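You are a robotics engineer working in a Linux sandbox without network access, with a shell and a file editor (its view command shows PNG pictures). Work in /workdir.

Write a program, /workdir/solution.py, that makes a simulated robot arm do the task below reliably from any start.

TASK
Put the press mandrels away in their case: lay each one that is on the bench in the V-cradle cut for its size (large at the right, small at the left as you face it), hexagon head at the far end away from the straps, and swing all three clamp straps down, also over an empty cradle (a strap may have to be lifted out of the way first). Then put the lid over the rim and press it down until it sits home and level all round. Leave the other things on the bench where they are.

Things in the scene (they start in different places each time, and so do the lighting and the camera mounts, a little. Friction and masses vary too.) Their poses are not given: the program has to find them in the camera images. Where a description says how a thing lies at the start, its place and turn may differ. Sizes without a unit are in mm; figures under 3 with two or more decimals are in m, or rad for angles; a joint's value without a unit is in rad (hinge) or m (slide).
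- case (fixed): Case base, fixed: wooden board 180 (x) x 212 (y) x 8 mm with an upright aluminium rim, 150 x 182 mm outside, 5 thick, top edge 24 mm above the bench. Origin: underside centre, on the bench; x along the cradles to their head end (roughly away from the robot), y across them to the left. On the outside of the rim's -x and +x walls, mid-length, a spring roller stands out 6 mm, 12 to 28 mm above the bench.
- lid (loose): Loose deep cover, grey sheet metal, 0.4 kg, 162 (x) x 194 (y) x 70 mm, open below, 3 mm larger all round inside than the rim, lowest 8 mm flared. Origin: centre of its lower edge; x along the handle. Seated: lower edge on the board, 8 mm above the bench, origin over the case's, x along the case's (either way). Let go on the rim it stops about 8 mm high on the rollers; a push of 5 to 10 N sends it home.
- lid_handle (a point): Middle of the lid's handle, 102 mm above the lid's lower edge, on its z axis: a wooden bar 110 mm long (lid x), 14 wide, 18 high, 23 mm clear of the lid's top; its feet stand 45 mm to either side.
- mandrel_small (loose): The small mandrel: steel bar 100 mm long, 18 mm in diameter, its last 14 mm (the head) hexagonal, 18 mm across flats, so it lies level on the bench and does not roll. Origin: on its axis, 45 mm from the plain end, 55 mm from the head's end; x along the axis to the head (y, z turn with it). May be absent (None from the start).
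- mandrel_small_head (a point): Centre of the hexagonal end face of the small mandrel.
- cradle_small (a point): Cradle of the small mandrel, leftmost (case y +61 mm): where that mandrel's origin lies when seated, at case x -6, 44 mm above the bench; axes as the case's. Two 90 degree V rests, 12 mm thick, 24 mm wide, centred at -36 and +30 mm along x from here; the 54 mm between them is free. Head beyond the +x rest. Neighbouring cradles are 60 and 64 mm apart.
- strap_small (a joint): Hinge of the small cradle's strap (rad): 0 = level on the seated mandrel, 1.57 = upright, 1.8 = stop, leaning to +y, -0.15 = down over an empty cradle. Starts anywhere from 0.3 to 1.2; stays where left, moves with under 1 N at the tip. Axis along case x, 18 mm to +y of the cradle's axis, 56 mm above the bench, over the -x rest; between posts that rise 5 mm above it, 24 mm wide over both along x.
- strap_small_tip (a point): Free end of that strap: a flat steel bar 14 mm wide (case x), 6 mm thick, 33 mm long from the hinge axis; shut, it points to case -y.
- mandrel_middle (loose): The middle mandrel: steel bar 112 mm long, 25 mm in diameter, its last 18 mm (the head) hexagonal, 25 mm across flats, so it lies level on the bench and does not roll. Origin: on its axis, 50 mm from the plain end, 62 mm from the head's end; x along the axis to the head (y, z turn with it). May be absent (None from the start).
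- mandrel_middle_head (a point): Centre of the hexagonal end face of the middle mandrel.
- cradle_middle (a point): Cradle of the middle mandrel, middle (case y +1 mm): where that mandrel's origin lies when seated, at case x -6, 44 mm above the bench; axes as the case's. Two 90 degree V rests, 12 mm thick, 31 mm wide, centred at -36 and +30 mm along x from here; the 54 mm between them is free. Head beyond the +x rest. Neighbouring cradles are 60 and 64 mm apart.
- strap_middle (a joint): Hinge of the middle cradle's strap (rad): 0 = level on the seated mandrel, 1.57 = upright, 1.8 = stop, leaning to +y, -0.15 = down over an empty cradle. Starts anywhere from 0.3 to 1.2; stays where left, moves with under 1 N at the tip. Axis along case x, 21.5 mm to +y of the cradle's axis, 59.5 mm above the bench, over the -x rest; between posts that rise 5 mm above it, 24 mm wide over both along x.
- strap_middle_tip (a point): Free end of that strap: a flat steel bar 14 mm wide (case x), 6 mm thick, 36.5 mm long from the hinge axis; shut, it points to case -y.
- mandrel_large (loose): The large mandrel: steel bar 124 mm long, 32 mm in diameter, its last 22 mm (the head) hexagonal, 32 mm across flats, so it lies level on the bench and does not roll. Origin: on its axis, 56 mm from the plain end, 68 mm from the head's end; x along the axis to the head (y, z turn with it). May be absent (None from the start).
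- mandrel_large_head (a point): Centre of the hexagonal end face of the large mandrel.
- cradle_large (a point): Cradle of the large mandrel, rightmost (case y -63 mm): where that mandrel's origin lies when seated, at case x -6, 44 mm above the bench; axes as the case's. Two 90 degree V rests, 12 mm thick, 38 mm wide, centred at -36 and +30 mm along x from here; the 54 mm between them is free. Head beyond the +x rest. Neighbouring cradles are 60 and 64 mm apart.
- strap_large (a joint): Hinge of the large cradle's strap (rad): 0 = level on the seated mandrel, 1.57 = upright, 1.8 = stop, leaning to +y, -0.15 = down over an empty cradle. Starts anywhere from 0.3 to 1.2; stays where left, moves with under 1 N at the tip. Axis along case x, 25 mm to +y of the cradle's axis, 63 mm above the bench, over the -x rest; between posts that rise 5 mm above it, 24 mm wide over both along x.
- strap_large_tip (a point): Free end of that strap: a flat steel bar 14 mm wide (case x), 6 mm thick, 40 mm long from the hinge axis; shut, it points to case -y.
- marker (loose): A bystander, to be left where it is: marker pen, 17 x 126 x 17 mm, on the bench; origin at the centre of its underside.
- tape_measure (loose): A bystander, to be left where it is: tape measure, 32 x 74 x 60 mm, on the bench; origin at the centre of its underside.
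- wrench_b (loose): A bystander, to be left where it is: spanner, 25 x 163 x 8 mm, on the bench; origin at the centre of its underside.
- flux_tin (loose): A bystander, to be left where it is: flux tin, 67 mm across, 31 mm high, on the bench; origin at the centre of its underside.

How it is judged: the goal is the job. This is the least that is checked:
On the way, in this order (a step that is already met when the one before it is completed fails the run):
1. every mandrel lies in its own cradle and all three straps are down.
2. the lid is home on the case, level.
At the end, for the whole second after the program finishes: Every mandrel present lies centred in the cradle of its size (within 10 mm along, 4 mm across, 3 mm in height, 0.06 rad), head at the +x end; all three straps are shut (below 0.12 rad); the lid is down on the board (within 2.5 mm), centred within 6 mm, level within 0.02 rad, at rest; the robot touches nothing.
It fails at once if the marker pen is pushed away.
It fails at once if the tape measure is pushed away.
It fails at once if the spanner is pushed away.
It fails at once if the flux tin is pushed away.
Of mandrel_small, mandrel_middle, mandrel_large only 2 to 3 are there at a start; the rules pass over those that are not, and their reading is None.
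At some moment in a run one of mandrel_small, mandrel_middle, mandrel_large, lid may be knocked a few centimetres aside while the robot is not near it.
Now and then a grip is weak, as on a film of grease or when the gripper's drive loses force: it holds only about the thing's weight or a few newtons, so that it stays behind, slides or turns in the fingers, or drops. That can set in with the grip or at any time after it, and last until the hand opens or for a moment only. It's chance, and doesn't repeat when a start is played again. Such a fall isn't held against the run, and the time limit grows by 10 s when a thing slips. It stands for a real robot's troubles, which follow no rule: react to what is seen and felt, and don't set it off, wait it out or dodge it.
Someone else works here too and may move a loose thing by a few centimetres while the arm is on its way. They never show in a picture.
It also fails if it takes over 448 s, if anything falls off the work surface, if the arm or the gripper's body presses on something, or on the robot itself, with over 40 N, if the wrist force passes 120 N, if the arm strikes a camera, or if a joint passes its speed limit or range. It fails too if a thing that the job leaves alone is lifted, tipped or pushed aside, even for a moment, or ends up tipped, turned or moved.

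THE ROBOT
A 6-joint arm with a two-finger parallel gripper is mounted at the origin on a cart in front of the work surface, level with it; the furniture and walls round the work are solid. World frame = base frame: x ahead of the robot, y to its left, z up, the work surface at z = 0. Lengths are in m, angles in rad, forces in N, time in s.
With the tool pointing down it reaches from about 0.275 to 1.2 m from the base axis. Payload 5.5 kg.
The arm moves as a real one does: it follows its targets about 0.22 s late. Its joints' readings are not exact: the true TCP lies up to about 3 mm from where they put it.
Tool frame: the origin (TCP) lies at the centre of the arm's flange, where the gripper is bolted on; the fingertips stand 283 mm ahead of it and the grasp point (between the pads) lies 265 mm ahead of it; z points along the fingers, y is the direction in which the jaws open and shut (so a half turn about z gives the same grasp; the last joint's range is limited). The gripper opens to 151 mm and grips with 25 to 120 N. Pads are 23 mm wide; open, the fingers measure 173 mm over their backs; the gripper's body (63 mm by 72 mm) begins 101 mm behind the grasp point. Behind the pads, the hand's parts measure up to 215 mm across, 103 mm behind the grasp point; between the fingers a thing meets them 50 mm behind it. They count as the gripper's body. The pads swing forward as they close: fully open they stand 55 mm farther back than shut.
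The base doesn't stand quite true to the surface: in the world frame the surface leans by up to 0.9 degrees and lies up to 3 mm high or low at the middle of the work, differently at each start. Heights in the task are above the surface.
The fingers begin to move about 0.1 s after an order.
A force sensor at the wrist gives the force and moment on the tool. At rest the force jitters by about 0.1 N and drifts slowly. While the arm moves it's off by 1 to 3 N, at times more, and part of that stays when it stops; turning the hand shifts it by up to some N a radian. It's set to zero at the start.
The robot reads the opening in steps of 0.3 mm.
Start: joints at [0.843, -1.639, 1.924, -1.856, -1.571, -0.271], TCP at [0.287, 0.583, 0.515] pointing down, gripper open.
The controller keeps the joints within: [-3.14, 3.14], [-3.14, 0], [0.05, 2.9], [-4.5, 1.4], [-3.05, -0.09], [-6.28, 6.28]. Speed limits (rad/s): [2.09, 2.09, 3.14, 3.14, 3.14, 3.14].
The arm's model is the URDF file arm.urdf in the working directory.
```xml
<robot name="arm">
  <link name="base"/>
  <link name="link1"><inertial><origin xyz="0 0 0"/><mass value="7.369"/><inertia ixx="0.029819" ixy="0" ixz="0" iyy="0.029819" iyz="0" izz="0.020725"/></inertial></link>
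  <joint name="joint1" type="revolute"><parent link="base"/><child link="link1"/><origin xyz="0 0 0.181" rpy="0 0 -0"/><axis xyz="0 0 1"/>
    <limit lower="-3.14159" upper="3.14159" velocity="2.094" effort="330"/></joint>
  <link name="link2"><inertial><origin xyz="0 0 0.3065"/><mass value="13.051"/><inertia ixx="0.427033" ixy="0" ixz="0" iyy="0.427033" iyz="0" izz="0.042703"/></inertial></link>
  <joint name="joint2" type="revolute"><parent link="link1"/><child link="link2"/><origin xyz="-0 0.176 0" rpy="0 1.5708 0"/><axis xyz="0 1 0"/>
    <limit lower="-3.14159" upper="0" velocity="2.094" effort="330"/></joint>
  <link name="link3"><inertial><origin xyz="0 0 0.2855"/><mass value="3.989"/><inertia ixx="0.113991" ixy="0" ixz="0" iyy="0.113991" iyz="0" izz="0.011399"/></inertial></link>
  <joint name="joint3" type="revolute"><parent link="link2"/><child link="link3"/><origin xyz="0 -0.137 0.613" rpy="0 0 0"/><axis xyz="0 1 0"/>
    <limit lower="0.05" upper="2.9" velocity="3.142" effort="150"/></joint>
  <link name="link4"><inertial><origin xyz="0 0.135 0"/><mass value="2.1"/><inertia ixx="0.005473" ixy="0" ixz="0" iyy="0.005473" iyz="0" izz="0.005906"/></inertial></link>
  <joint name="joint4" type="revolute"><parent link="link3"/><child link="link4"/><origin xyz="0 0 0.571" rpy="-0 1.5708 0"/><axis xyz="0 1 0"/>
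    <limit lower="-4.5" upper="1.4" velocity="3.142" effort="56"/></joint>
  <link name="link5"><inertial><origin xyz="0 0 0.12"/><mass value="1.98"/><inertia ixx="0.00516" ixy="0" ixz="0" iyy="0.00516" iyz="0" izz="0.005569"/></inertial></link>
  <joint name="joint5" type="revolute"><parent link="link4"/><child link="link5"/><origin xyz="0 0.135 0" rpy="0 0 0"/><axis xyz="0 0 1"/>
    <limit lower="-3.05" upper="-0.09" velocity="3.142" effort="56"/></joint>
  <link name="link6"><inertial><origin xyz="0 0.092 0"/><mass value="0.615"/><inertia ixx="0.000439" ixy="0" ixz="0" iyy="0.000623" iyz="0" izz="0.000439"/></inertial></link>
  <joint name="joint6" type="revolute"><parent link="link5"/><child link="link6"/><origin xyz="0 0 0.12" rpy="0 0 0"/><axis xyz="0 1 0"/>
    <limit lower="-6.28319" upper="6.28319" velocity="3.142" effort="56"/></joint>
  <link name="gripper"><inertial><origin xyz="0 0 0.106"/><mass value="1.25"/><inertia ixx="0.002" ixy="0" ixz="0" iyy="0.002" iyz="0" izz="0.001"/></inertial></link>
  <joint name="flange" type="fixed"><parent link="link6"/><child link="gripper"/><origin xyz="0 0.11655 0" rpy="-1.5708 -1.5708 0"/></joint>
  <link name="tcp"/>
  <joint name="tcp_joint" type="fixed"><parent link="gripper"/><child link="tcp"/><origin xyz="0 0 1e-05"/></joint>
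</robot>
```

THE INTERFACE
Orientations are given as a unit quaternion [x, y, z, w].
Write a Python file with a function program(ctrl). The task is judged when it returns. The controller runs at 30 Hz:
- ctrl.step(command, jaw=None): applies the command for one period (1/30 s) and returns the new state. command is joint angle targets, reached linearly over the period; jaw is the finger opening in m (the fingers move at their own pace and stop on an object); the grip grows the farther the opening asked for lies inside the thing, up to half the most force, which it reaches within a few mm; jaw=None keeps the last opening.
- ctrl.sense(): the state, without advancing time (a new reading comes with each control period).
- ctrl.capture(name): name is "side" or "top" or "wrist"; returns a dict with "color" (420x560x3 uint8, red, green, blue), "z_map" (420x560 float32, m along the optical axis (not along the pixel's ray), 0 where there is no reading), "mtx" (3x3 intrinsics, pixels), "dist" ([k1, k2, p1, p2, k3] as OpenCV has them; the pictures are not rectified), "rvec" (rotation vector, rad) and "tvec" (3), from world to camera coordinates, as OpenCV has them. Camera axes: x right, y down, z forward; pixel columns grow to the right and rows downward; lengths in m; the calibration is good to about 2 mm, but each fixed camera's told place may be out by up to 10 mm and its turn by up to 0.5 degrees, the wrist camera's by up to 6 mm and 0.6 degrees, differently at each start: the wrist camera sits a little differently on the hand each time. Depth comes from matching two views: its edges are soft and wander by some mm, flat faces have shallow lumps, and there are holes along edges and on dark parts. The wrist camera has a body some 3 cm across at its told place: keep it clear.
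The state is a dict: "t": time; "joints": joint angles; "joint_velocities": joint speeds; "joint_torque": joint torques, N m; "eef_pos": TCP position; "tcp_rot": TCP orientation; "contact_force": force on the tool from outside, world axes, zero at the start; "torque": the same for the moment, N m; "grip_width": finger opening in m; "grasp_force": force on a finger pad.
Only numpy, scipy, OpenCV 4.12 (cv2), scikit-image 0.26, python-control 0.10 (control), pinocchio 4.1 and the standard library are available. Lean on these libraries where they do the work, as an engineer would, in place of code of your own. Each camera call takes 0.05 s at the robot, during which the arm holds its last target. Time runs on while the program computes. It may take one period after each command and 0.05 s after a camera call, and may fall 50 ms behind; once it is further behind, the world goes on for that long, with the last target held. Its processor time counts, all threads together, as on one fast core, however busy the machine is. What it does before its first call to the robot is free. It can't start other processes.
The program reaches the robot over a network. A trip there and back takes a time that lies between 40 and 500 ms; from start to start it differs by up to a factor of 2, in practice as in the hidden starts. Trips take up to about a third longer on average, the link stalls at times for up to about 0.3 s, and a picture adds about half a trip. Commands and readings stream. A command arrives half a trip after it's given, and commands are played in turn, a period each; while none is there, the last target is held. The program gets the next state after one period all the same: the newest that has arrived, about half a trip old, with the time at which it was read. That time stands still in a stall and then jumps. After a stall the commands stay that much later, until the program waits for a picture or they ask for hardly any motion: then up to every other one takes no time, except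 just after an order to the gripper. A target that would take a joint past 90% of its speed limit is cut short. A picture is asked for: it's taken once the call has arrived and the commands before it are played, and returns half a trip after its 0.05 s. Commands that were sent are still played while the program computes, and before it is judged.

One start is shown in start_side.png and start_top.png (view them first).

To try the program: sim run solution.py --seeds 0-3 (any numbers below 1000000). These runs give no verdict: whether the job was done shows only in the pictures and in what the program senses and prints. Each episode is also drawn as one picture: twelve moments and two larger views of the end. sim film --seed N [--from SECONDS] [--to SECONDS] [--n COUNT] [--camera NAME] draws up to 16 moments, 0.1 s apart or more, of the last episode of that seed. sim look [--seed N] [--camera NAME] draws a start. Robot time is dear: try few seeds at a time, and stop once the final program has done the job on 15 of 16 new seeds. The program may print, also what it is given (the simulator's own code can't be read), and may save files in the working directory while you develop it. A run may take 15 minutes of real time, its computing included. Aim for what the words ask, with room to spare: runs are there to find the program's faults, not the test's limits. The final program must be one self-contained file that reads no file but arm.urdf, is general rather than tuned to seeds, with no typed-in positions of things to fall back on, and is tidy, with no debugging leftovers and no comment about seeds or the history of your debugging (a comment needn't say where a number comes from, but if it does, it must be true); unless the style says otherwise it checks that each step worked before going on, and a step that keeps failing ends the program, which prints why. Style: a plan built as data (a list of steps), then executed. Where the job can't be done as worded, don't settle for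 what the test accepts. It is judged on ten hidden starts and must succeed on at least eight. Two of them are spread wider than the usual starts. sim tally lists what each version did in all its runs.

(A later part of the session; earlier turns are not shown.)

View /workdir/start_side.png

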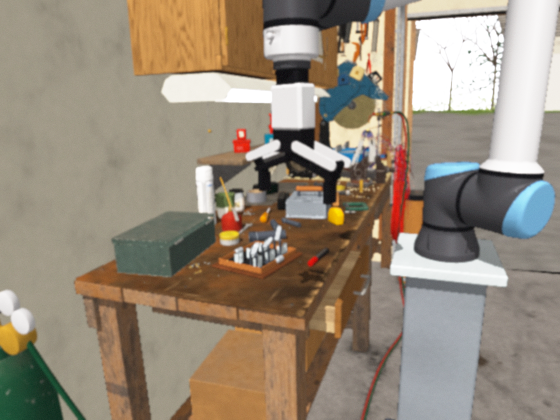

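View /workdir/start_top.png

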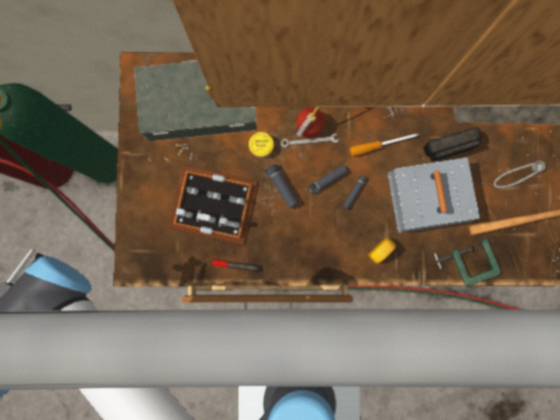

        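return np.r_[hand.translation, np.arctan2(level[1, 0], level[0, 0]), pin.log3(tilt)[:2]]

    def rise(self):
        if self.target.translation[2] < TRAVEL_HEIGHT - 15 * MM:
            self.move(at_height(self.target, TRAVEL_HEIGHT), CARRY)

    def travel(self, hand, opening):
        """Take the empty hand up, across and in along its own axis, setting the jaws on the way."""
        self.rise()
        self.jaws(opening)
        hand = self.leaned(hand)
        below = max(0.0, TRAVEL_HEIGHT - hand.translation[2])
        self.move(hand * pose(z=below / hand.rotation[2, 2]))
        self.await_jaws()
        self.move(hand, 2 * SLOW)

    def feel_down(self, force, expected, limit):
        """Lower the hand until it meets this force; return how far it went, or None at the limit.

        The target never leads the reported position by more than a little, least where contact
        is expected. That bounds the force however late the readings come.
        """
        rest_force = self.settle()
        start, top = self.target, self.hand.translation[2]
        sent = 0.0
        for _ in range(30 * RATE):
            gone = top - self.hand.translation[2]
            if (self.state["contact_force"] - rest_force)[2] > force:
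                self.move(raised(start, -gone))
                return gone
            if gone > limit:
                return None
            lead = np.clip((expected - gone) / 2, 0, 2 * MM) + 1.3 * MM
            sent = max(sent, min(sent + 12 * MM / RATE, gone + lead))
            self.step(raised(start, -sent))
        raise Setback("the hand is held up on its way down")

    def jaws(self, opening):
        if opening != self.opening:
            self.jaw_steps = round(RATE * (abs(opening - self.opening) / JAW_SPEED + 0.2))
        self.opening, self.carrying = opening, False

    def await_jaws(self):
        while self.jaw_steps > 0:
            self.step()

    def grip(self, width):
        """Close on a thing of this width with the full grip, and check that it is held."""
        self.hold(0.3)
        self.jaws(width - SQUEEZE)
        self.await_jaws()
        for _ in range(2 * RATE):
            self.step()
            if self.state["grasp_force"] > 40:
                break
        self.hold(0.2)
        require(self.state["grasp_force"] > 20, "the fingers got no firm grip")
        require(width - 9 * MM < self.state["grip_width"] < width + 3 * MM,
                "the fingers closed on something of another width")
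        self.carrying = True

    def release(self, width):
        self.jaws(width + 10 * MM)
        self.await_jaws()
        self.hold(0.2)


# ------------------------------------------------------------------------------ pictures

class View:
    """A picture as points in the bench frame, without the hand and the smeared edges."""

    def __init__(self, shot, rays, camera, hand=None, opening=0.0):
        self.eye, self.hand = camera.translation.copy(), hand
        depth = cv2.medianBlur(shot["z_map"], 3)
        local = rays * depth[..., None]
        points = cv2.transform(local, camera.homogeneous[:3])
        hidden = np.zeros(depth.shape, np.uint8)
        if hand is not None:
            in_hand = cv2.transform(local, hand.actInv(camera).homogeneous[:3])
            hidden[(depth > 0) & (np.abs(in_hand[..., 0]) < 28 * MM)
                   & (in_hand[..., 2] < 3 * MM - pad_retreat(opening))] = 1
        valid = cv2.dilate(hidden, np.ones((9, 9))) == 0
        valid &= cv2.erode(depth, np.ones((3, 3))) > 0
        hidden[[0, -1]] = hidden[:, [0, -1]] = 1
        fringe = cv2.dilate(hidden, np.ones((21, 21))) > 0

        across, down = (cv2.Sobel(points, cv2.CV_32F, *order, ksize=5)[valid]
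                        for order in ((1, 0), (0, 1)))
        normals = np.cross(down, across)
        normals /= np.linalg.norm(normals, axis=1, keepdims=True) + 1e-12
        sight = self.eye - points[valid]
        facing = np.sum(normals * sight, 1) > 0.35 * np.linalg.norm(sight, axis=1)
        valid[valid] = facing
        self.points, self.normals, self.fringe = points[valid], normals[facing], fringe[valid]
        colour = shot["color"][valid].astype(np.float32) + 1
        self.brightness = colour.mean(1)
        self.grey = np.ptp(colour, axis=1) < 0.25 * colour.max(1)

    @cached_property
    def bench(self):
        """The bench top as this picture shows it."""
        over_bench = (np.abs(self.points[:, 2]) < 0.03) & (self.points[:, 0] > 0.2)
        return fit_plane(self.points[over_bench], 1.5 * MM)

    @cached_property
    def levelled(self):
        """The points with their height above the bench top as z."""
        return np.c_[self.points[:, :2], into(self.bench, self.points)[:, 2]]

    def bench_at(self, x, y):
        normal, origin = self.bench.rotation[:, 2], self.bench.translation
        z = origin[2] - normal[:2] @ ([x, y] - origin[:2]) / normal[2]
        return pin.SE3(self.bench.rotation, np.array([x, y, z]))


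class Cameras:
    """Takes views, and keeps the correction to the wrist camera's told place on the hand."""

    def __init__(self, arm):
        self.arm = arm
        self.rays = {}
        self.mount = arm.hand.actInv(self._capture("wrist")[1])
        self.correction = pose()

    def _capture(self, name):
        shot = self.arm.ctrl.capture(name)
        if name not in self.rays:
            rows, columns = shot["z_map"].shape
            pixels = np.mgrid[:columns, :rows].T.reshape(-1, 1, 2).astype(np.float32)
            flat = cv2.undistortPoints(pixels, shot["mtx"], shot["dist"]).reshape(rows, columns, 2)
            self.rays[name] = np.dstack([flat, np.ones((rows, columns), np.float32)])
        to_camera = pin.SE3(pin.exp3(np.ravel(shot["rvec"])), np.ravel(shot["tvec"]))
        return shot, (to_camera * self.arm.bench).inverse()

    def top(self):
        shot, camera = self._capture("top")
        return View(shot, self.rays["top"], camera)

    def wrist(self):
        self.arm.hold(0.45)
        shot, told = self._capture("wrist")
        hand = told * self.mount.inverse()
        camera = hand * self.correction * self.mount
        return View(shot, self.rays["wrist"], camera, hand, self.arm.opening)

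    def look_at(self, place, yaw, height=TRAVEL_HEIGHT, aside=0.0):
        """A wrist view, jaws wide, with the place in the middle of the free part of the picture."""
        self.arm.travel(pose(*place[:2], height, yaw) * pose(-35 * MM, aside) * FLIP, JAWS_WIDE)
        return self.wrist()


# ------------------------------------------------------------------------------ the case

def case_relief(cell, blur):
    """Height map of the board, rim and lining, centred on the case, with x down the rows."""
    reach = round(0.145 / cell)
    x, y = np.abs(np.mgrid[-reach:reach + 1, -reach:reach + 1] * cell)
    relief = np.zeros(x.shape, np.float32)
    for half, top in ((BOARD_HALF, BOARD_TOP), (RIM_HALF, RIM_TOP), (RIM_HALF - RIM_THICK, LINING_TOP)):
        cover = np.clip(np.minimum(half[0] - x, half[1] - y) / cell + 0.5, 0, 1)
        relief += (cover * (top - relief)).astype(np.float32)
    return ndimage.gaussian_filter(relief, blur / cell), reach


def on_case_border(x, y):
    """Where the relief is all there is: round the rim, clear of rollers, rests and straps."""
    inside = (np.abs(x) < BOARD_HALF[0] + 8 * MM) & (np.abs(y) < BOARD_HALF[1] + 8 * MM)
    border = (np.abs(x) > RIM_HALF[0] - 10 * MM) | (np.abs(y) > RIM_HALF[1] - 11 * MM)
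    return (inside & border & (np.abs(y) > 22 * MM)
            & (np.abs(x - STRAP_X) > 20 * MM) & (np.abs(x - HEAD_REST_X) > 12 * MM))


def find_case(levelled, yaws):
    """The case's rough pose, by matching its relief against the heights of the points."""
    cell = 2 * MM
    relief, reach = case_relief(cell, 2 * MM)
    weight = on_case_border(*np.mgrid[-reach:reach + 1, -reach:reach + 1] * cell).astype(np.float32)
    points = levelled[(levelled[:, 2] > -0.02) & (levelled[:, 2] < 0.12)]
    corner = points[:, :2].min(0) - reach * cell
    index = np.rint((points[:, :2] - corner) / cell).astype(int)
    heights = np.full(index.max(0) + reach, np.nan, np.float32)
    heights[tuple(index.T)] = np.clip(points[:, 2], 0, 30 * MM)
    gap, nearest = ndimage.distance_transform_edt(np.isnan(heights), return_indices=True)
    heights = np.where(gap < 5, heights[tuple(nearest)], np.float32(0))
    matches = []
    for yaw in yaws:
        turn = cv2.getRotationMatrix2D((reach, reach), np.degrees(yaw), 1)
        template, mask = (cv2.warpAffine(image, turn, image.shape) for image in (relief, weight))
        misfit = cv2.matchTemplate(heights, template, cv2.TM_SQDIFF, mask=mask) / mask.sum()
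        best = np.unravel_index(np.argmin(misfit), misfit.shape)
        matches.append((misfit[best], *(corner + (np.array(best) + reach) * cell), yaw))
    misfit, x, y, yaw = min(matches)
    require(misfit < (6 * MM) ** 2, "the case is not to be seen")
    return pose(x, y, 0, yaw)


def fit_case(view, yaw):
    """The case's exact pose in a close view, given its rough heading."""
    rough = find_case(view.levelled, [yaw])
    case = view.bench_at(*rough.translation[:2]) * pose(yaw=yaw)
    cell = 0.5 * MM
    relief, reach = case_relief(cell, 2 * MM)
    for _ in range(2):
        local = into(case, view.points)
        local = local[on_case_border(*local[:, :2].T) & (np.abs(local[:, 2] - 12 * MM) < 16 * MM)]

        def misfit(shift):
            xy = into(pose(*shift[:2], 0, shift[2]), local)[:, :2]
            return (ndimage.map_coordinates(relief, xy.T / cell + reach, float, 1) - local[:, 2]) / MM

        shift = least_squares(misfit, np.zeros(3), loss="soft_l1", f_scale=2,
                              x_scale=[MM, MM, 0.01], xtol=1e-3).x
        case = case * pose(*shift[:2], 0, shift[2])
    return case


def solve_hand_eye(hands, cases, mount):
    """The camera correction and case pose that reconcile the views, and what is left over.

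    A shift along the hand's axis does not show in such views and is left at zero.
    """
    pivot = pose(*mount.translation)
    seen = [hand.actInv(case) for hand, case in zip(hands, cases)]

    def unpack(p):
        shift = pin.SE3(pin.exp3(p[2:5]), np.r_[p[:2], 0])
        return pivot * shift * pivot.inverse(), cases[0] * pin.exp6(p[5:])

    def misfit(p):
        correction, case = unpack(p)
        errors = [pin.log6(case.actInv(hand * correction * s)).vector for hand, s in zip(hands, seen)]
        return np.ravel(errors * np.array([1, 1, 1, 0.3, 0.3, 0.1])) / MM

    result = least_squares(misfit, np.zeros(11))
    return *unpack(result.x), np.abs(result.fun).max() * MM


def strap_angle(view, case, size):
    """The hinge angle at which the strap's visible faces pass through most points."""
    def from_hinge(points):
        x, y, z = into(case, points).T
        return x - STRAP_X, size.hinge_y - y, z - size.hinge_z

    x, y, z = from_hinge(view.points)
    _, eye_y, eye_z = from_hinge(view.eye)
    off_mandrel = np.hypot(y - size.hinge_y + size.cradle_y, z + size.hinge_z - CRADLE_Z)
    near = ((np.abs(x) < 5 * MM) & (z > -8 * MM) & (off_mandrel > size.radius + 1.5 * MM)
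            & (np.hypot(y, z) > 12 * MM) & (np.hypot(y, z) < size.strap + 4 * MM))
    angles = np.arange(-0.2, 1.9, 0.01)[:, None]
    cos, sin = np.cos(angles), np.sin(angles)
    out, across = y[near] * cos + z[near] * sin, z[near] * cos - y[near] * sin
    side = np.sign(eye_z * cos - eye_y * sin) * STRAP_THICK / 2
    to_face = np.hypot(across - side, out - np.clip(out, 0, size.strap))
    to_end = np.hypot(np.maximum(np.abs(across) - 1.5 * MM, 0), (out - size.strap) / 2)
    to_end[angles[:, 0] < 1.0] = np.inf
    support = np.exp(-(np.minimum(to_face, to_end) / (1.5 * MM)) ** 2).sum(1)
    return angles[np.argmax(support), 0] if support.max() > 10 else np.nan


# ------------------------------------------------------------------------------ mandrels

class Sighting(NamedTuple):
    pose: pin.SE3       # placed by the end that x points to
    length: float       # as far as it is seen
    ring: float         # contrast of the bright ring that marks the head at that end


def track_mandrel(view, size, guess):
    """Fit the mandrel near a guessed pose; None if no such steel bar lies there."""
    local = into(guess, view.points)
    near = (np.abs(local[:, 0]) < 0.13) & (np.hypot(*local[:, 1:].T) < size.radius + 15 * MM)
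    points, grey, brightness = view.points[near], view.grey[near], view.brightness[near]
    frame = guess
    for band in MM * np.array([5, 2.5, 2]):
        x, y, z = into(frame, points).T
        use = grey & (np.abs(np.hypot(y, z) - size.radius) < band) & (z > 0.3 * size.radius)
        use &= (x > -size.plain_end) & (x < size.head_end)
        if use.sum() < 100:
            return None
        x, y, z = x[use], y[use], z[use]
        fit = least_squares(
            lambda p: (np.hypot(y - p[0] - p[2] * x, z - p[1] - p[3] * x) - size.radius) / MM,
            np.zeros(4), loss="soft_l1", f_scale=0.5, x_scale=[MM, MM, 0.02, 0.02], xtol=1e-3).x
        frame = along(frame.act(np.r_[0, fit[:2]]), frame.rotation @ np.r_[1, fit[2:]])

    x, y, z = into(frame, points).T
    crest = (np.abs(y) < size.radius / 2) & (z > 0)
    crest &= np.abs(np.hypot(y, z) - size.radius - 0.5 * MM) < 2.2 * MM
    if crest.sum() < 60:
        return None
    order = np.flatnonzero(crest)[np.argsort(x[crest])]
    run = max(np.split(order, np.flatnonzero(np.diff(x[order]) > 8 * MM) + 1), key=len)
    if len(run) < 60 or grey[run].mean() < 0.85:
        return None
    x, brightness = x[run], brightness[run]
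    start, end = x[2] - 0.5 * MM, x[-3] + 0.5 * MM

    def shade(middle, half):
        strip = np.abs(x - middle) < half
        return np.median(brightness[strip]) if strip.any() else np.nan

    ring = np.nan_to_num([shade(at, MM) / max(shade(at - 5 * MM, 2 * MM), shade(at + 5 * MM, 2 * MM))
                          for at in end - size.head + MM * np.arange(-6, 2)]).max()
    return Sighting(frame * pose(end - size.head_end), end - start, ring)


def find_mandrels(view):
    """The poses of the mandrels that are wholly in view, by size."""
    steel = np.flatnonzero(view.grey & (view.levelled[:, 2] > 6 * MM) & (view.levelled[:, 2] < 0.13))
    steel = steel[thinned(view.points[steel], 2 * MM)]
    found = {}
    for size in SIZES:
        # One radius below the surface, the points of a bar of that radius gather on its axis.
        cores = view.points[steel] - size.radius * view.normals[steel]
        cores = cores[cKDTree(cores).query_ball_point(cores, 2.5 * MM, return_length=True) > 13]
        if len(cores) == 0:
            continue
        tree = cKDTree(cores)
        labels = connected_components(tree.sparse_distance_matrix(tree, 3 * MM), directed=False)[1]
        for label, count in Counter(labels.tolist()).most_common(8):
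            if count < 50 or size in found:
                break
            core = cores[labels == label].astype(float)
            axis = np.linalg.eigh(np.cov(core.T))[1][:, 2]
            both = [track_mandrel(view, size, along(core.mean(0), way * axis)) for way in (1, -1)]
            if None in both:
                continue
            plain, head = sorted(both, key=lambda sighting: sighting.ring)
            missing = size.plain_end + size.head_end - head.length
            if abs(missing) < 6 * MM and head.ring > max(1.15, plain.ring + 0.08):
                found[size] = head.pose * pose(missing / 2)
    return found


def lies_at(view, size, place, lengthwise, sideways, turn):
    """Whether the view shows the mandrel at this pose, head the right way, within these limits."""
    sighting = track_mandrel(view, size, place)
    if sighting is None or sighting.ring < 1.1:
        return False
    error = place.actInv(sighting.pose)
    return (abs(error.translation[0]) < lengthwise and np.hypot(*error.translation[1:]) < sideways
            and np.hypot(*error.rotation[1:, 0]) < turn)


def mandrel_in_hand(view, size):
    """The held mandrel's pose in the hand, from the half that points towards the camera."""
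    x, y, z = into(view.hand, view.points).T
    crest = np.flatnonzero(view.grey & (x > 15 * MM) & (x < 0.1) & (np.abs(y) < 3 * MM) & (z < 0.05))
    if len(crest) < 40:
        return None
    crest = crest[::len(crest) // 150 + 1]
    gradient, offset = siegelslopes(z[crest], x[crest])
    guess = pose(z=offset, pitch=-np.arctan(gradient)) * FLIP * pose(z=-size.radius)
    sighting = track_mandrel(view, size, view.hand * guess)
    if sighting is None or sighting.ring < 1.1:
        return None
    seen = view.hand.actInv(sighting.pose)
    pitch = -np.arctan2(seen.rotation[2, 0], seen.rotation[0, 0])
    return pose(seen.translation[0], 0, seen.translation[2], pitch=pitch) * FLIP


def suits_cradle(held):
    """Whether, held like this, the fingers fit between the rests and clear the upright strap."""
    hand = held.inverse()
    tip, links = hand.translation, hand.act(np.array([0, 0, -70 * MM]))
    return -6 * MM < tip[0] < 9 * MM and -8 * MM < links[0] and slope(hand) < 0.25


def choose_grasp(arm, view, size, mandrel):
    """The hand pose and opening nearest to a plain grasp at the middle that has room."""
    local = into(mandrel, view.points)
    own = (np.hypot(*local[:, 1:].T) < 1.16 * size.radius + 2 * MM)
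    own &= (local[:, 0] > -size.plain_end - 4 * MM) & (local[:, 0] < size.head_end + 4 * MM)
    others = view.points[~own & (view.levelled[:, 2] > 5 * MM) & (np.abs(local).max(1) < 0.13)]
    floor = view.bench_at(*mandrel.translation[:2]).translation[2] + 2 * MM
    options = product((4, -3, 8, -12, 16, -22, 26, -32, 36), (0, 0.2, -0.2, 0.45, -0.45),
                      ((10, 6), (6, 5), (4, 3), (3, 1)), (12, 8, 5, 3))

    def cost(option):
        offset, roll, (gap, margin), depth = option
        return (abs(offset - 4) / 4 + 6 * (not -4 < offset < 9) + 10 * abs(roll)
                + 8 / gap + 12 / margin + 16 / depth)

    for offset, roll, (gap, margin), depth in sorted(options, key=cost):
        opening = 2 * (size.radius + gap * MM)
        axis = arm.leaned(mandrel * pose(offset * MM, roll=roll) * FLIP)
        hand = axis * pose(z=depth * MM + pad_retreat(2 * size.radius))
        sunk = floor - min(lowest_tip(hand, opening), lowest_tip(hand, 2 * size.radius))
        if sunk > min(4, depth - 2) * MM:
            continue
        hand = hand * pose(z=-max(sunk, 0))
        if not in_the_way(hand, opening, others, margin * MM):
            return hand, opening
    raise Setback("there is no room for the fingers beside it")


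# ------------------------------------------------------------------------------ the lid

def track_lid(view, guess):
    """Fit the lid's top and those of its edges that are in view; None if it is not near the guess."""
    local = into(guess * pose(z=LID_TOP), view.points)
    near = np.all(np.abs(local) < np.r_[LID_HALF + 0.03, 0.035], axis=1)
    if near.sum() < 3000:
        return None
    plane = fit_plane(view.points[near], 1.5 * MM)
    start = plane.actInv(guess * pose(z=LID_TOP))
    top = plane * pose(*start.translation[:2], 0, heading(start))
    sheet = np.flatnonzero(near & (np.abs(into(top, view.points)[:, 2]) < 2 * MM))
    sheet = sheet[np.any([b for b in blobs(view.points[sheet, :2], 3 * MM) if b.mean() > 0.15]
                         or [np.zeros(len(sheet), bool)], axis=0)]
    for _ in range(2):
        xy = into(top, view.points[sheet])[:, :2]
        rows, gaps = [], []
        for axis, sign in product((0, 1), (-1, 1)):
            span = LID_HALF[1 - axis] - 12 * MM
            for at in np.arange(-span, span, 6 * MM):
                strip = np.flatnonzero(np.abs(xy[:, 1 - axis] - at) < 1.5 * MM)
                if len(strip) == 0:
                    continue
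                edge = strip[np.argmax(sign * xy[strip, axis])]
                gap = sign * xy[edge, axis] - LID_HALF[axis]
                if abs(gap) < 0.028 and not view.fringe[sheet[edge]]:
                    rows.append([sign, 0, -sign * at, 1] if axis == 0 else [0, sign, sign * at, 1])
                    gaps.append(gap)
        if len(rows) < 25:
            return None
        rows, gaps = np.array(rows), np.array(gaps)
        fit = least_squares(lambda p: (rows @ p - gaps) / MM, np.zeros(4), loss="soft_l1",
                            f_scale=0.5, x_scale=[MM, MM, 0.01, MM])
        top = top * pose(*fit.x[:2], 0, fit.x[2])
    sides = Counter(map(tuple, rows[np.abs(fit.fun) < 2, :2].tolist()))
    if sum(count > 5 for count in sides.values()) < 3 or abs(fit.x[3]) > 5 * MM:
        return None
    return top * pose(z=-LID_TOP)


def find_lid(points):
    """The lid's rough pose: a raised flat rectangle of its size. None if there is none."""
    points = points[(points[:, 2] > 0.04) & (points[:, 2] < 0.22)]
    points = points[thinned(points, 2 * MM)]
    for blob in blobs(points[:, :2], 5 * MM):
        if blob.sum() < 2000:
            break
        plane = fit_plane(points[blob], 2.5 * MM)
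        local = into(plane, points[blob])
        xy = local[np.abs(local[:, 2]) < 3 * MM, :2]
        xy = xy[np.any([b for b in blobs(xy, 4 * MM) if b.mean() > 0.1] or [np.ones(len(xy))], axis=0)]
        centre, sides, degrees = cv2.minAreaRect(xy.astype(np.float32))
        if np.abs(np.sort(sides) - 2 * LID_HALF).max() < 14 * MM:
            yaw = np.radians(degrees) + (np.pi / 2 if sides[0] > sides[1] else 0)
            return plane * pose(*centre, -LID_TOP, wrap(yaw, np.pi))
    return None


def turned_towards(lid, yaw):
    """The lid is the same both ways round: its pose with the heading nearer to this one."""
    return lid * pose(yaw=np.pi * (np.cos(heading(lid) - yaw) < 0))


# ------------------------------------------------------------------------------ the job

class Job:
    """What the robot knows of the scene, and the steps it can take."""

    def __init__(self, ctrl):
        self.arm = Arm(ctrl)
        self.cameras = Cameras(self.arm)
        self.lane = None        # x of the line along which the bench is searched, and its ends in y
        self.clutter = None     # points of the things that stay on the bench
        self.case = None
        self.calibrated = False
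        self.straps = {}        # size -> hinge angle
        self.loose = {}         # size -> pose, for the mandrels that are still to be stowed
        self.stowed = set()
        self.handled = set()    # the mandrels that have been seen from close by
        self.lid = None
        self.lid_place = None   # where the lid last stood on the bench
        self.load = None        # the size of the mandrel in the fingers, or "lid"

    # ---- looking

    def map_bench(self):
        """From above: how far the bench reaches and what hangs over it."""
        points = self.cameras.top().points
        level = points[(np.abs(points[:, 2]) < 0.035) & (points[:, 0] > 0.2)]
        require(len(level) > 5000, "the top camera does not show the bench")
        bench = level[next(blobs(level[:, :2], 8 * MM))]
        (front, right), (_, left) = np.percentile(bench[:, :2], [0.5, 99.5], axis=0)
        x, y, z = points.T
        above = points[(z > 0.4) & (z < 1.0) & (x > front + 0.15) & (y < left)]
        if len(above) > 500:
            face = np.percentile(above[:, 0], 2)
            self.arm.overhang = (face, np.percentile(above[above[:, 0] < face + 0.03, 1], 99.9))
        lane = min(front + 0.2, self.arm.overhang[0] - 0.11)
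        reach = np.sqrt(WORK_RADIUS ** 2 - lane ** 2)
        self.lane = (lane, min(left, reach) - 0.12, max(right, -reach) + 0.12)

    def survey(self):
        """Pass the wrist camera along the bench to find the case, the lid and the loose mandrels."""
        lane, left, right = self.lane
        stops = np.linspace(left, right, int((left - right) / 0.17) + 2)
        if self.arm.target.translation[1] < (left + right) / 2:
            stops = stops[::-1]
        found, clouds = {}, []
        for y in stops:
            self.arm.travel(pose(lane, y, SURVEY_HEIGHT, np.pi / 2) * FLIP, JAWS_WIDE)
            view = self.cameras.wrist()
            found.update(find_mandrels(view))
            clouds.append(view.levelled[np.abs(view.levelled[:, 2]) < 0.25][::2])
        cloud = np.vstack(clouds)
        if self.case is None:
            self.case = find_case(cloud, np.arange(-1.0, 1.01, 0.05))
        self.lid = find_lid(cloud) or self.lid
        self.loose = {size: place for size, place in self.loose.items() if size in self.handled}
        self.loose.update({size: place for size, place in found.items()
                           if not (size in self.stowed and self.over_case(place))})
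        self.stowed -= set(self.loose)
        clutter = cloud[cloud[:, 2] > 5 * MM]
        clutter = clutter[thinned(clutter, 4 * MM)]
        for size, place in found.items():
            reach = [size.head_end + 8 * MM, size.radius + 8 * MM, size.radius + 12 * MM]
            clutter = clutter[np.any(np.abs(into(place, clutter)) > reach, axis=1)]
        self.clutter = clutter
        require(self.lid is not None, "the lid is not to be seen")

    def calibrate(self):
        """Find the wrist camera's true place from views of the case and a touch on its rim."""
        place, yaw = self.case.translation, heading(self.case)
        hands, cases = [], []
        for turn, aside in ((np.pi / 2, 0), (0, -0.06), (0, 0.06), (-np.pi / 2, 0)):
            view = self.cameras.look_at(place, yaw + turn, TRAVEL_HEIGHT + 0.01, aside)
            hands.append(view.hand)
            cases.append(fit_case(view, heading(cases[0]) if cases else yaw))
        correction, case, misfit = solve_hand_eye(hands, cases, self.cameras.mount)
        require(misfit < 1.5 * MM, "the views of the case do not agree")

        doubt = 9 * MM
        self.arm.travel(case * pose(RIM_THICK / 2 - RIM_HALF[0], 55 * MM, RIM_TOP + doubt) * FLIP, 0.0)
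        gone = self.arm.feel_down(3.0, 0.0, 2 * doubt)
        require(gone is not None, "the fingers did not find the rim")
        self.cameras.correction = pose(z=gone - doubt) * correction * self.cameras.correction
        case = case * pose(z=doubt - gone)

        x, y, _ = case.translation
        bench = pin.SE3(tipped_to(case.rotation[:, 2]), case.translation) * pose(-x, -y)
        self.arm.bench, self.case = self.arm.bench * bench, bench.actInv(case)
        self.calibrated = True

    def inspect_case(self):
        """Note how the straps stand, which mandrels are seated and what else lies on the case."""
        view = self.cameras.look_at(self.case.translation, heading(self.case) + np.pi / 2)
        inside = into(self.case, view.points)
        inside = inside[np.all(np.abs(inside[:, :2]) < RIM_HALF, axis=1)]
        if np.mean(inside[:, 2] > LID_TOP) > 0.15:
            self.locate_lid(self.case)
            return
        self.straps = {size: strap_angle(view, self.case, size) for size in SIZES}
        found = find_mandrels(view)
        for size in SIZES:
            seat = self.case * cradle(size)
            if lies_at(view, size, seat, 6 * MM, 2.5 * MM, 0.04):
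                self.stowed.add(size)
                self.loose.pop(size, None)
            elif size in found or size in self.stowed:
                self.stowed.discard(size)
                self.loose[size] = found.get(size, seat)

    def over_case(self, place, margin=0.0):
        return np.all(np.abs(self.case.actInv(place).translation[:2]) < BOARD_HALF + margin)

    def locate_mandrel(self, size):
        """A close view of the mandrel where it lies now."""
        for turn in (0, np.pi / 2, 0, -np.pi / 2):
            guess = self.loose[size]
            view = self.cameras.look_at(guess.translation, heading(guess) + turn)
            found = find_mandrels(view)
            self.loose.update({s: place for s, place in found.items() if s not in self.stowed})
            if size in found:
                self.handled.add(size)
                return view
            if turn > 0:
                self.survey()
                require(size in self.loose, "it is not a mandrel after all")
        raise Setback("it is not to be seen")

    def locate_lid(self, guess):
        """A close view of the lid where it is now."""
        for search in (False, False, True, False):
            if search:
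                self.survey()
                guess = self.lid
            view = self.cameras.look_at(guess.translation, wrap(heading(guess), np.pi), LID_VIEW_HEIGHT)
            guess = find_lid(view.points) or guess
            lid = track_lid(view, guess)
            if lid is not None:
                self.lid = turned_towards(lid, heading(view.hand))
                return view
            raised_points = view.points[(view.points[:, 2] > 0.05) & view.grey]
            if len(raised_points) > 3000:
                guess = pose(*np.median(raised_points[:, :2], axis=0), 0, heading(guess))
        raise Setback("the lid is not to be seen")

    def lid_error(self):
        """The lid's offset, turn, height and slope relative to its home on the case."""
        error = self.case.actInv(self.lid)
        return (np.hypot(*error.translation[:2]), abs(wrap(heading(error), np.pi)),
                error.translation[2] - BOARD_TOP, slope(error))

    def lid_on_rim(self):
        offset, turn, height, tilt = self.lid_error()
        return offset < 7 * MM and turn < 0.06 and height < 12 * MM and tilt < 0.12

    # ---- straps

    def lift_strap(self, size):
        """Pinch the strap lightly by its edges and swing it upright."""
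        angle = self.straps[size]
        require(np.isfinite(angle), "the strap is not to be seen")

        def radial(turn):
            return np.array([0, -np.cos(turn), np.sin(turn)])

        start = [STRAP_X, size.hinge_y - 2 * MM, size.hinge_z - 8 * MM] + (size.strap - 4 * MM) * radial(angle)
        start[2] = max(start[2], size.hinge_z - 2 * MM if size in self.stowed else size.hinge_z - 8 * MM)

        def path(u):
            swing = (size.strap - 7 * MM) * (radial(angle + u * (1.68 - angle)) - radial(angle))
            return self.case * pose(*start + swing, np.pi / 2) * FLIP

        self.arm.travel(path(0), STRAP_WIDTH + 14 * MM)
        self.arm.jaws(STRAP_WIDTH - 1.2 * MM)
        self.arm.hold(0.7)
        self.arm.follow(path, 2.0)
        self.arm.hold(0.3)
        self.arm.release(STRAP_WIDTH)
        self.inspect_case()
        require(self.straps[size] > STRAP_OPEN, f"the strap stands at {self.straps[size]:.2f} rad")

    def shut_strap(self, size):
        """Sweep the strap over with the shut fingers and press it down."""
        def hand(y, z):
            return self.case * pose(STRAP_X, size.hinge_y + y, size.hinge_z + z, np.pi / 2) * FLIP

        over_tip = 8 * MM - size.strap
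        self.arm.travel(hand(29 * MM, 14 * MM), 0.0)
        self.arm.move(hand(over_tip, 14 * MM), SLOW)
        self.arm.move(hand(over_tip, 6 * MM), SLOW)
        self.arm.feel_down(5.0, 3 * MM if size in self.stowed else 5 * MM, 8 * MM)
        self.inspect_case()
        require(self.straps[size] < STRAP_SHUT, f"the strap stands at {self.straps[size]:.2f} rad")

    # ---- mandrels

    def pick_mandrel(self, size):
        """Grasp the mandrel, head towards the camera, and lift it."""
        for _ in range(3):
            view = self.locate_mandrel(size)
            mandrel = self.loose[size]
            grasp, opening = choose_grasp(self.arm, view, size, mandrel)
            depth = grasp.actInv(mandrel).translation[2]
            self.arm.travel(grasp * pose(z=depth - size.radius - 12 * MM), opening)
            if lies_at(self.cameras.wrist(), size, mandrel, 4 * MM, 3 * MM, 0.06):
                break
        else:
            raise Setback("it does not stay where it was seen")
        self.arm.move(grasp, SLOW)
        self.load = size
        self.arm.grip(2 * size.radius)
        self.arm.move(raised(grasp, MANDREL_CARRY - mandrel.translation[2]), 2 * SLOW)

    def check_mandrel_held(self, size):
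        held = mandrel_in_hand(self.cameras.wrist(), size)
        require(held is not None and suits_cradle(held), "it sits askew in the fingers")
        return held

    def stow(self, size):
        require(self.straps[size] > STRAP_OPEN, "its strap is in the way")
        self.pick_mandrel(size)
        seat = self.case * cradle(size)
        held = self.check_mandrel_held(size)
        self.arm.move(at_height(seat, MANDREL_CARRY) * held.inverse(), CARRY)
        held = self.check_mandrel_held(size)
        self.arm.move(at_height(seat, MANDREL_CARRY) * held.inverse(), SLOW)
        gap = 7 * MM
        self.arm.move(raised(seat, gap) * held.inverse(), 1.5 * SLOW)
        gone = self.arm.feel_down(4.0, gap - MM, gap + 2 * MM)
        require(gone is None or gone > gap - 4 * MM, "it met something above its seat")
        self.let_go(2 * size.radius)
        self.loose[size] = seat
        self.inspect_case()
        require(size in self.stowed, "it does not lie true in its cradle")

    def take_out(self, size):
        """Move a mandrel that lies astray on the case to the bench."""
        self.pick_mandrel(size)
        self.set_mandrel_down(size)
        self.inspect_case()
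        require(size in self.stowed or not self.over_case(self.loose[size]), "it is still on the case")

    def free_place(self, size):
        """A pose on the bench with room for this mandrel and the fingers."""
        spine = np.outer(np.linspace(-0.05, 0.06, 5), [1, 0, 0])
        others = [out_of(place, spine) for s, place in self.loose.items() if s != size]
        tree = cKDTree(np.vstack([self.clutter, *others])[:, :2])
        lane, left, right = self.lane
        here = self.arm.target.translation
        places = [pose(x, y, size.radius, yaw) for x, y, yaw in product(
            lane + np.arange(-0.1, 0.05, 0.02), np.arange(right, left, 0.02), np.pi * np.arange(-1, 3) / 4)]
        room = tree.query([out_of(place, spine)[:, :2] for place in places])[0].min(1)
        away = np.array([np.linalg.norm(place.translation - here) for place in places])
        return places[np.argmax(np.minimum(room, 0.07) - 0.02 * away)]

    def set_mandrel_down(self, size):
        self.arm.move(at_height(self.arm.target, max(MANDREL_CARRY, self.arm.target.translation[2])), SLOW)
        held = mandrel_in_hand(self.cameras.wrist(), size)
        place = self.free_place(size)
        pitch = 0.0 if held is None else np.clip(np.arcsin(held.rotation[2, 0]), -0.4, 0.4)
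        hand = place * pose(pitch=-pitch) * FLIP
        if held is None:
            hang = size.head_end + 10 * MM
        else:
            ends = out_of(hand * held, np.outer([-size.plain_end, size.head_end], [1, 0, 0]))
            hang = max(hand.translation[2] - ends[:, 2].min() + size.radius, 6 * MM)
            hand = pose(*place.translation[:2] - ends[:, :2].mean(0)) * hand
        self.arm.move(at_height(hand, self.arm.target.translation[2]), CARRY)
        self.arm.move(at_height(hand, hang + 8 * MM), 1.5 * SLOW)
        self.arm.feel_down(4.0, 7 * MM if held is not None else hang, hang + 8 * MM)
        self.let_go(2 * size.radius)
        self.loose[size] = place

    def let_go(self, width):
        self.load = None
        self.arm.release(width)
        self.arm.move(self.arm.target * pose(z=-0.04), 2 * SLOW)

    def confirm_packed(self):
        self.inspect_case()
        require(not self.loose, "a mandrel is not in its cradle")
        require(all(angle < STRAP_SHUT for angle in self.straps.values()), "a strap is not down")
        if len(self.stowed) < len(SIZES):
            self.survey()
            require(not self.loose, "another mandrel lies on the bench")

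    # ---- the lid

    def pick_lid(self):
        """Grasp the lid by its handle and lift it; return its pose in the hand."""
        for _ in range(3):
            self.locate_lid(self.lid)
            lid = self.lid
            grasp = self.arm.leaned(lid * pose(z=HANDLE_Z) * FLIP) * pose(z=PAD_MIDDLE)
            self.arm.travel(grasp * pose(z=-40 * MM), HANDLE_WIDTH + 26 * MM)
            seen = track_lid(self.cameras.wrist(), lid)
            if seen is not None and np.abs(pin.log6(lid.actInv(seen)).vector * [1, 1, 1, 0.1, 0.1, 0.1]).max() < 4 * MM:
                break
        else:
            raise Setback("the lid does not stay where it was seen")
        if not self.over_case(lid, 0.08) and slope(lid) < 0.03:
            self.lid_place = lid
        self.arm.move(grasp, SLOW)
        self.load = "lid"
        self.arm.grip(HANDLE_WIDTH)
        lift = max(LID_CARRY + 0.12 * slope(lid) - lid.translation[2], 0.02)
        self.arm.move(raised(grasp, lift), 1.5 * SLOW)
        return self.check_lid_held(grasp.actInv(lid))

    def check_lid_held(self, held):
        view = self.cameras.wrist()
        lid = track_lid(view, view.hand * held)
        require(lid is not None, "the lid sits askew in the fingers")
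        return view.hand.actInv(lid)

    def carry_lid(self, place, held):
        """Take the lid to above this place, turning it in the lane; return its pose in the hand."""
        above = at_height(place, LID_CARRY)
        x, y, _ = (above.translation + self.arm.target.translation) / 2
        self.arm.move(pose(min(x, self.lane[0]), y, LID_CARRY, heading(place)) * held.inverse(), CARRY)
        self.arm.move(above * held.inverse(), CARRY)
        held = self.check_lid_held(held)
        self.arm.move(above * held.inverse(), SLOW)
        return held

    def fit_lid(self):
        held = self.pick_lid()
        home = turned_towards(self.case * pose(z=BOARD_TOP), heading(self.lid))
        held = self.carry_lid(home, held)
        gap = 22 * MM
        self.arm.move(raised(home, gap) * held.inverse(), SLOW)
        gone = self.arm.feel_down(18.0, gap - 6 * MM, gap + 2 * MM)
        require(gone is None or gone > gap - 11 * MM, "the lid caught on the rim")
        self.let_go(HANDLE_WIDTH)
        self.locate_lid(home)
        require(self.lid_on_rim(), "the lid does not sit over the rim")

    def press_lid(self):
        """Press on the handle, or where the lid stands highest, until it is home."""
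        uphill = self.lid.rotation[2, :2] - self.case.rotation[2, :2] @ self.lid.actInv(self.case).rotation[:2, :2].T
        spot = pose(z=HANDLE_TOP)
        if np.abs(uphill).max() > 0.012:
            x, y = np.sign(uphill)
            spot = pose(40 * MM * x, 0, HANDLE_TOP) if abs(uphill[0]) > abs(uphill[1]) else pose(0, 60 * MM * y, LID_TOP)
        gap, high = 4 * MM, max(self.lid_error()[2], 0)
        self.arm.travel(pose(*(self.lid * spot).translation + gap * UP, heading(self.lid)) * FLIP, 0.0)
        self.arm.feel_down(22.0, gap + high, gap + 2 * high + 4 * MM)
        self.arm.move(raised(self.arm.target, 0.03), SLOW)
        self.locate_lid(self.lid)
        offset, _, height, tilt = self.lid_error()
        require(offset < 5 * MM and abs(height) < 1.5 * MM and tilt < 0.01,
                f"the lid is {offset / MM:.1f} mm aside, {height / MM:.1f} mm high, {tilt:.3f} rad off level")

    def take_lid_off(self):
        """Move a lid that lies askew on the case back to the bench."""
        require(self.lid_place is not None, "there is no place known for the lid")
        self.set_lid_down(self.pick_lid())
        self.inspect_case()
        require(not self.over_case(self.lid, 0.08), "the lid is still on the case")

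    def set_lid_down(self, held):
        place = turned_towards(self.lid_place, heading(self.arm.target))
        held = self.carry_lid(place, held)
        self.arm.move(raised(place, 10 * MM) * held.inverse(), SLOW)
        self.arm.feel_down(6.0, 9 * MM, 14 * MM)
        self.let_go(HANDLE_WIDTH)
        self.lid = place

    # ---- setbacks

    def take_stock(self):
        """Free the hand and bring what is known of the case up to date."""
        load = self.load
        if self.arm.carrying and load == "lid":
            held = (pose(z=HANDLE_Z - PAD_MIDDLE) * FLIP).inverse()
            self.arm.move(at_height(self.arm.target, LID_CARRY + HANDLE_Z), SLOW)
            self.set_lid_down(self.check_lid_held(held))
        elif self.arm.carrying:
            self.set_mandrel_down(load)
        elif load is not None:
            here = self.arm.hand
            last = pose(*here.translation[:2], 0, heading(here))
            if load == "lid":
                self.lid = last
            else:
                self.loose[load] = last
            self.let_go(HANDLE_WIDTH if load == "lid" else 2 * load.radius)
        elif 0 < self.arm.opening < STRAP_WIDTH:
            self.let_go(STRAP_WIDTH)
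        if load == "lid":
            self.locate_lid(self.lid)
        elif load is not None:
            self.locate_mandrel(load)
        if self.calibrated and not self.lid_on_rim():
            self.inspect_case()


# ------------------------------------------------------------------------------ the plan

class Step(NamedTuple):
    name: str
    action: Callable
    arguments: tuple = ()


def build_plan(job):
    """The steps that remain, given what is known. A plan that ends short of the goal is built anew."""
    if not job.calibrated:
        return [Step("map the bench", job.map_bench),
                Step("find the things", job.survey),
                Step("calibrate the wrist camera", job.calibrate),
                Step("inspect the case", job.inspect_case)]
    press = [Step("press the lid home", job.press_lid)]
    if job.lid_on_rim():
        return press
    if job.over_case(job.lid, 0.08):
        return [Step("take the lid off the case", job.take_lid_off)]

    def for_each(sizes, name, action):
        return [Step(name.format(size.name), action, (size,)) for size in sizes]

    loose = [size for size in SIZES if size in job.loose]
    astray = [size for size in loose if job.over_case(job.loose[size]) and not job.straps[size] < STRAP_SHUT]
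    if astray:
        return for_each(astray, "take the {} mandrel off the case", job.take_out)
    to_lift = [size for size in loose if not job.straps[size] > STRAP_OPEN]
    to_shut = [size for size in SIZES if size in loose or not job.straps[size] < STRAP_SHUT]
    return (for_each(to_lift, "lift the {} strap", job.lift_strap)
            + for_each(loose, "stow the {} mandrel", job.stow)
            + for_each(to_shut, "shut the {} strap", job.shut_strap)
            + [Step("confirm that all is packed", job.confirm_packed),
               Step("put the lid over the rim", job.fit_lid)]
            + press)


def program(ctrl):
    job = Job(ctrl)
    failures = Counter()
    plan = build_plan(job)
    while True:
        step = plan.pop(0)
        print(f"{job.arm.state['t']:6.1f} s  {step.name}")
        try:
            step.action(*step.arguments)
        except Setback as setback:
            failures[step.name] += 1
            print(f"          setback: {setback}")
            if failures[step.name] >= ATTEMPTS:
                print(f"Stopped: could not {step.name} in {ATTEMPTS} attempts ({setback}).")
                return
            plan = [Step("take stock", job.take_stock)]
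            continue
        if step.action == job.press_lid:
            job.arm.settle()
            print("Done: the mandrels are strapped in and the lid is home.")
            return
        plan = plan or build_plan(job)
E
cat > dev/rec.py <<'E'

# ---- development recorder
import pickle as _pk, os as _os, time as _time, traceback as _tb
_real=program
class _Rec:
    def __init__(s,c): s.c=c;s.log=[];s.shots=[];s.job=None
    def sense(s): return s.c.sense()
    def step(s,q,j=None):
        st=s.c.step(q,j);s.log.append((np.array(q),j,st));return st
    def capture(s,n):
        import sys
        r=s.c.capture(n);f=sys._getframe(1);names=[]
        while f and len(names)<6: names.append(f.f_code.co_name);f=f.f_back
        j=_J[0] if _J else None
        ctx=None
        if j is not None and hasattr(j,'load'):
            ctx=dict(bench=j.arm.bench.homogeneous,corr=j.cameras.correction.homogeneous,mount=j.cameras.mount.homogeneous,opening=j.arm.opening,case=None if j.case is None else j.case.homogeneous,load=getattr(j.load,'name',j.load),lid=None if j.lid is None else j.lid.homogeneous,loose={k.name:v.homogeneous for k,v in j.loose.items()})
        s.shots.append((n,names,s.c.sense()['t'],r,ctx));return r
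_J=[]
_oi=Job.__init__
def _ni(self,c): _J.append(self);_oi(self,c)
Job.__init__=_ni
def _f(x):
    if isinstance(x,pin.SE3): return '[%.1f %.1f %.1f | %.3f %.3f %.3f]'%(*x.translation*1000,*pin.rpy.matrixToRpy(x.rotation)[::-1])
    if isinstance(x,Size): return x.name
    if isinstance(x,dict): return '{'+', '.join(_f(k)+':'+_f(v) for k,v in x.items())+'}'
    if isinstance(x,(tuple,list,set)): return '('+', '.join(map(_f,x))+')'
    if isinstance(x,(float,np.floating)): return '%.4f'%x
    return str(x)
def _wrap(owner,name,show):
    g=globals();o=g[name] if owner is None else getattr(owner,name)
    def w(*a,**k):
        r=o(*a,**k);print('             .',name,_f(show(a,r)));return r
    if owner is None:g[name]=w
    else:setattr(owner,name,w)
_wrap(None,'solve_hand_eye',lambda a,r:r);_wrap(None,'mandrel_in_hand',lambda a,r:r);_wrap(None,'choose_grasp',lambda a,r:(a[3],a[3].actInv(r[0]),r[1]))
_wrap(Arm,'feel_down',lambda a,r:(a[2],r));_wrap(Job,'inspect_case',lambda a,r:(a[0].straps,a[0].stowed))
_wrap(Job,'survey',lambda a,r:(a[0].loose,a[0].lid));_wrap(Job,'map_bench',lambda a,r:(a[0].lane,a[0].arm.overhang))
_wrap(Job,'locate_lid',lambda a,r:(a[0].lid,a[0].lid_error()));_wrap(Job,'check_lid_held',lambda a,r:r)
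def program(ctrl):
    r=_Rec(ctrl)
    try: _real(r)
    except Exception: print(_tb.format_exc())
    finally:
        n='data/run_%d_%d.pkl'%(int(_time.time())%100000,int(abs(r.shots[0][3]['tvec'][0])*1e7)%1000);print(n)
        _pk.dump((r.shots,r.log),open(n,'wb'))
E
cat > dev/off.py <<'E'
import sys,pickle,time;sys.path.insert(0,'/workdir');sys.path.insert(0,'/workdir/dev')
from solution import *
from u import grid,hm
from scipy.spatial.transform import Rotation as Rot
exec(open('/workdir/dev/rec.py').read().split('def _wrap')[0].split('Job.__init__=_ni')[1].replace('_f','fmt'))
def rays(shot):
    rows,columns=shot['z_map'].shape
    pixels=np.mgrid[:columns,:rows].T.reshape(-1,1,2).astype(np.float32)
    return np.dstack([cv2.undistortPoints(pixels,shot['mtx'],shot['dist']).reshape(rows,columns,2),np.ones((rows,columns),np.float32)])
def told(shot): return pin.SE3(pin.exp3(np.ravel(shot['rvec'])),np.ravel(shot['tvec'])).inverse()
def old(s):
    c,st=s[2],s[3];hand=pin.SE3(Rot.from_quat(st['tcp_rot']).as_matrix(),st['eef_pos'])*pose(z=FINGERTIP)
    return View(c,rays(c),told(c),hand,st['grip_width'])
def view(s):
    n,names,t,c,x=s;S=lambda k:pin.SE3(x[k]);hand=S('bench').actInv(told(c))*S('mount').inverse()
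    return View(c,rays(c),hand*S('corr')*S('mount'),hand,x['opening'])
E
cat > /tmp/v.py <<'E'
import sys;sys.path.insert(0,'dev')
from off import *
sh,log=pickle.load(open('data/p1.pkl','rb'))
t=time.process_time();V=[old(s) for s in sh[2:8]];print('view',(time.process_time()-t)/6)
t=time.process_time();print(fmt(find_case(V[0].levelled,np.arange(-1,1.01,.05))),time.process_time()-t)
t=time.process_time();C=[fit_case(v,.05) for v in V];print(fmt(C),time.process_time()-t)
for v,c in zip(V,C):print([round(strap_angle(v,c,s),2) for s in SIZES])
for i in (3,12,15,16,17,18):
    v=old(sh[i]);t=time.process_time();f=find_mandrels(v);print(i,fmt(f),time.process_time()-t)
    for s,p in f.items():print('   ',fmt(track_mandrel(v,s,p)),fmt(track_mandrel(v,s,p*pose(10*MM,yaw=np.pi))))
t=time.process_time();l=find_lid(v.points);print(fmt(l),fmt(track_lid(v,l)),time.process_time()-t)
sh,log=pickle.load(open('data/p2.pkl','rb'))
for s in sh:
    v=old(s);c=fit_case(v,.05);print(s[0],fmt(c),[round(strap_angle(v,c,s),2) for s in SIZES])
E
OMP_NUM_THREADS=1 python3 /tmp/v.py
```

```text
view 0.22904366016666663
[547.2 313.3 0.0 | 0.050 -0.000 0.000] 1.8570846789999997
([548.0 312.7 8.4 | 0.045 0.006 0.008], [545.0 315.8 8.4 | 0.042 -0.002 0.019], [547.7 318.4 8.5 | 0.044 -0.012 0.010], [550.7 315.4 8.5 | 0.044 -0.003 0.000], [550.5 316.1 8.5 | 0.044 -0.003 0.000], [545.1 314.9 8.4 | 0.044 -0.002 0.018]) 2.746459413000001
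[np.float64(0.5), np.float64(0.4), np.float64(0.84)]
[np.float64(0.45), np.float64(0.39), np.float64(0.83)]
[np.float64(0.47), np.float64(0.37), np.float64(0.81)]
[np.float64(0.49), np.float64(0.39), np.float64(0.82)]
[np.float64(0.47), np.float64(0.38), np.float64(0.81)]
[np.float64(0.5), np.float64(0.39), np.float64(0.83)]
3 {} 0.3587561250000011
12 {} 0.3061492890000004
15 {small:[494.6 -128.9 11.7 | 0.499 -0.008 0.000], middle:[534.0 23.1 18.0 | 1.791 -0.027 0.000]} 0.3614230969999994
    ([493.7 -129.3 11.7 | 0.497 -0.007 -0.000], 0.0982, 1.5947) ([504.1 -123.7 11.8 | -2.644 0.007 0.000], 0.0982, 1.0043)
    ([534.4 21.5 17.9 | 1.791 -0.027 0.000], 0.1087, 1.5490) ([531.1 36.5 18.3 | -1.351 0.027 0.000], 0.1087, 1.0043)
16 {small:[494.6 -129.5 11.6 | 0.500 -0.014 -0.000], middle:[534.0 23.4 17.9 | 1.786 -0.024 0.000]} 0.4982868660000008
    ([494.0 -129.7 11.6 | 0.498 -0.011 -0.000], 0.0986, 1.6234) ([504.0 -124.2 11.7 | -2.644 0.011 0.000], 0.0986, 1.0044)
    ([534.1 22.7 17.9 | 1.786 -0.024 0.000], 0.1106, 1.5447) ([531.2 35.8 18.2 | -1.356 0.024 0.000], 0.1106, 0.9676)
17 {small:[494.3 -129.9 13.1 | 0.503 -0.015 -0.000]} 0.7436397780000004
    ([493.3 -130.4 13.1 | 0.503 -0.014 0.000], 0.0979, 1.6342) ([503.9 -124.6 13.3 | -2.638 0.014 0.000], 0.0979, 1.0021)
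18 {} 0.2534114110000001
[512.1 -357.8 3.0 | -0.221 0.002 0.016] [512.2 -357.8 3.1 | -0.225 0.002 0.017] 0.0613469449999986
pre [547.9 313.2 8.1 | 0.043 0.007 0.008] [np.float64(0.49), np.float64(0.39), nan]
pinch [548.4 313.2 8.0 | 0.044 0.007 0.008] [nan, np.float64(0.39), nan]
post [547.9 313.4 8.1 | 0.043 0.007 0.008] [np.float64(1.74), np.float64(0.39), nan]
pre [548.1 312.6 8.1 | 0.046 0.007 0.008] [np.float64(1.8), np.float64(0.4), np.float64(0.84)]
pinch [548.8 312.8 8.0 | 0.045 0.007 0.008] [np.float64(1.8), nan, np.float64(0.84)]
post [547.9 313.1 8.1 | 0.041 0.007 0.009] [np.float64(1.85), np.float64(1.76), np.float64(0.84)]
end [548.3 312.9 8.1 | 0.044 0.006 0.008] [np.float64(-0.15), np.float64(1.75), np.float64(0.84)]
```

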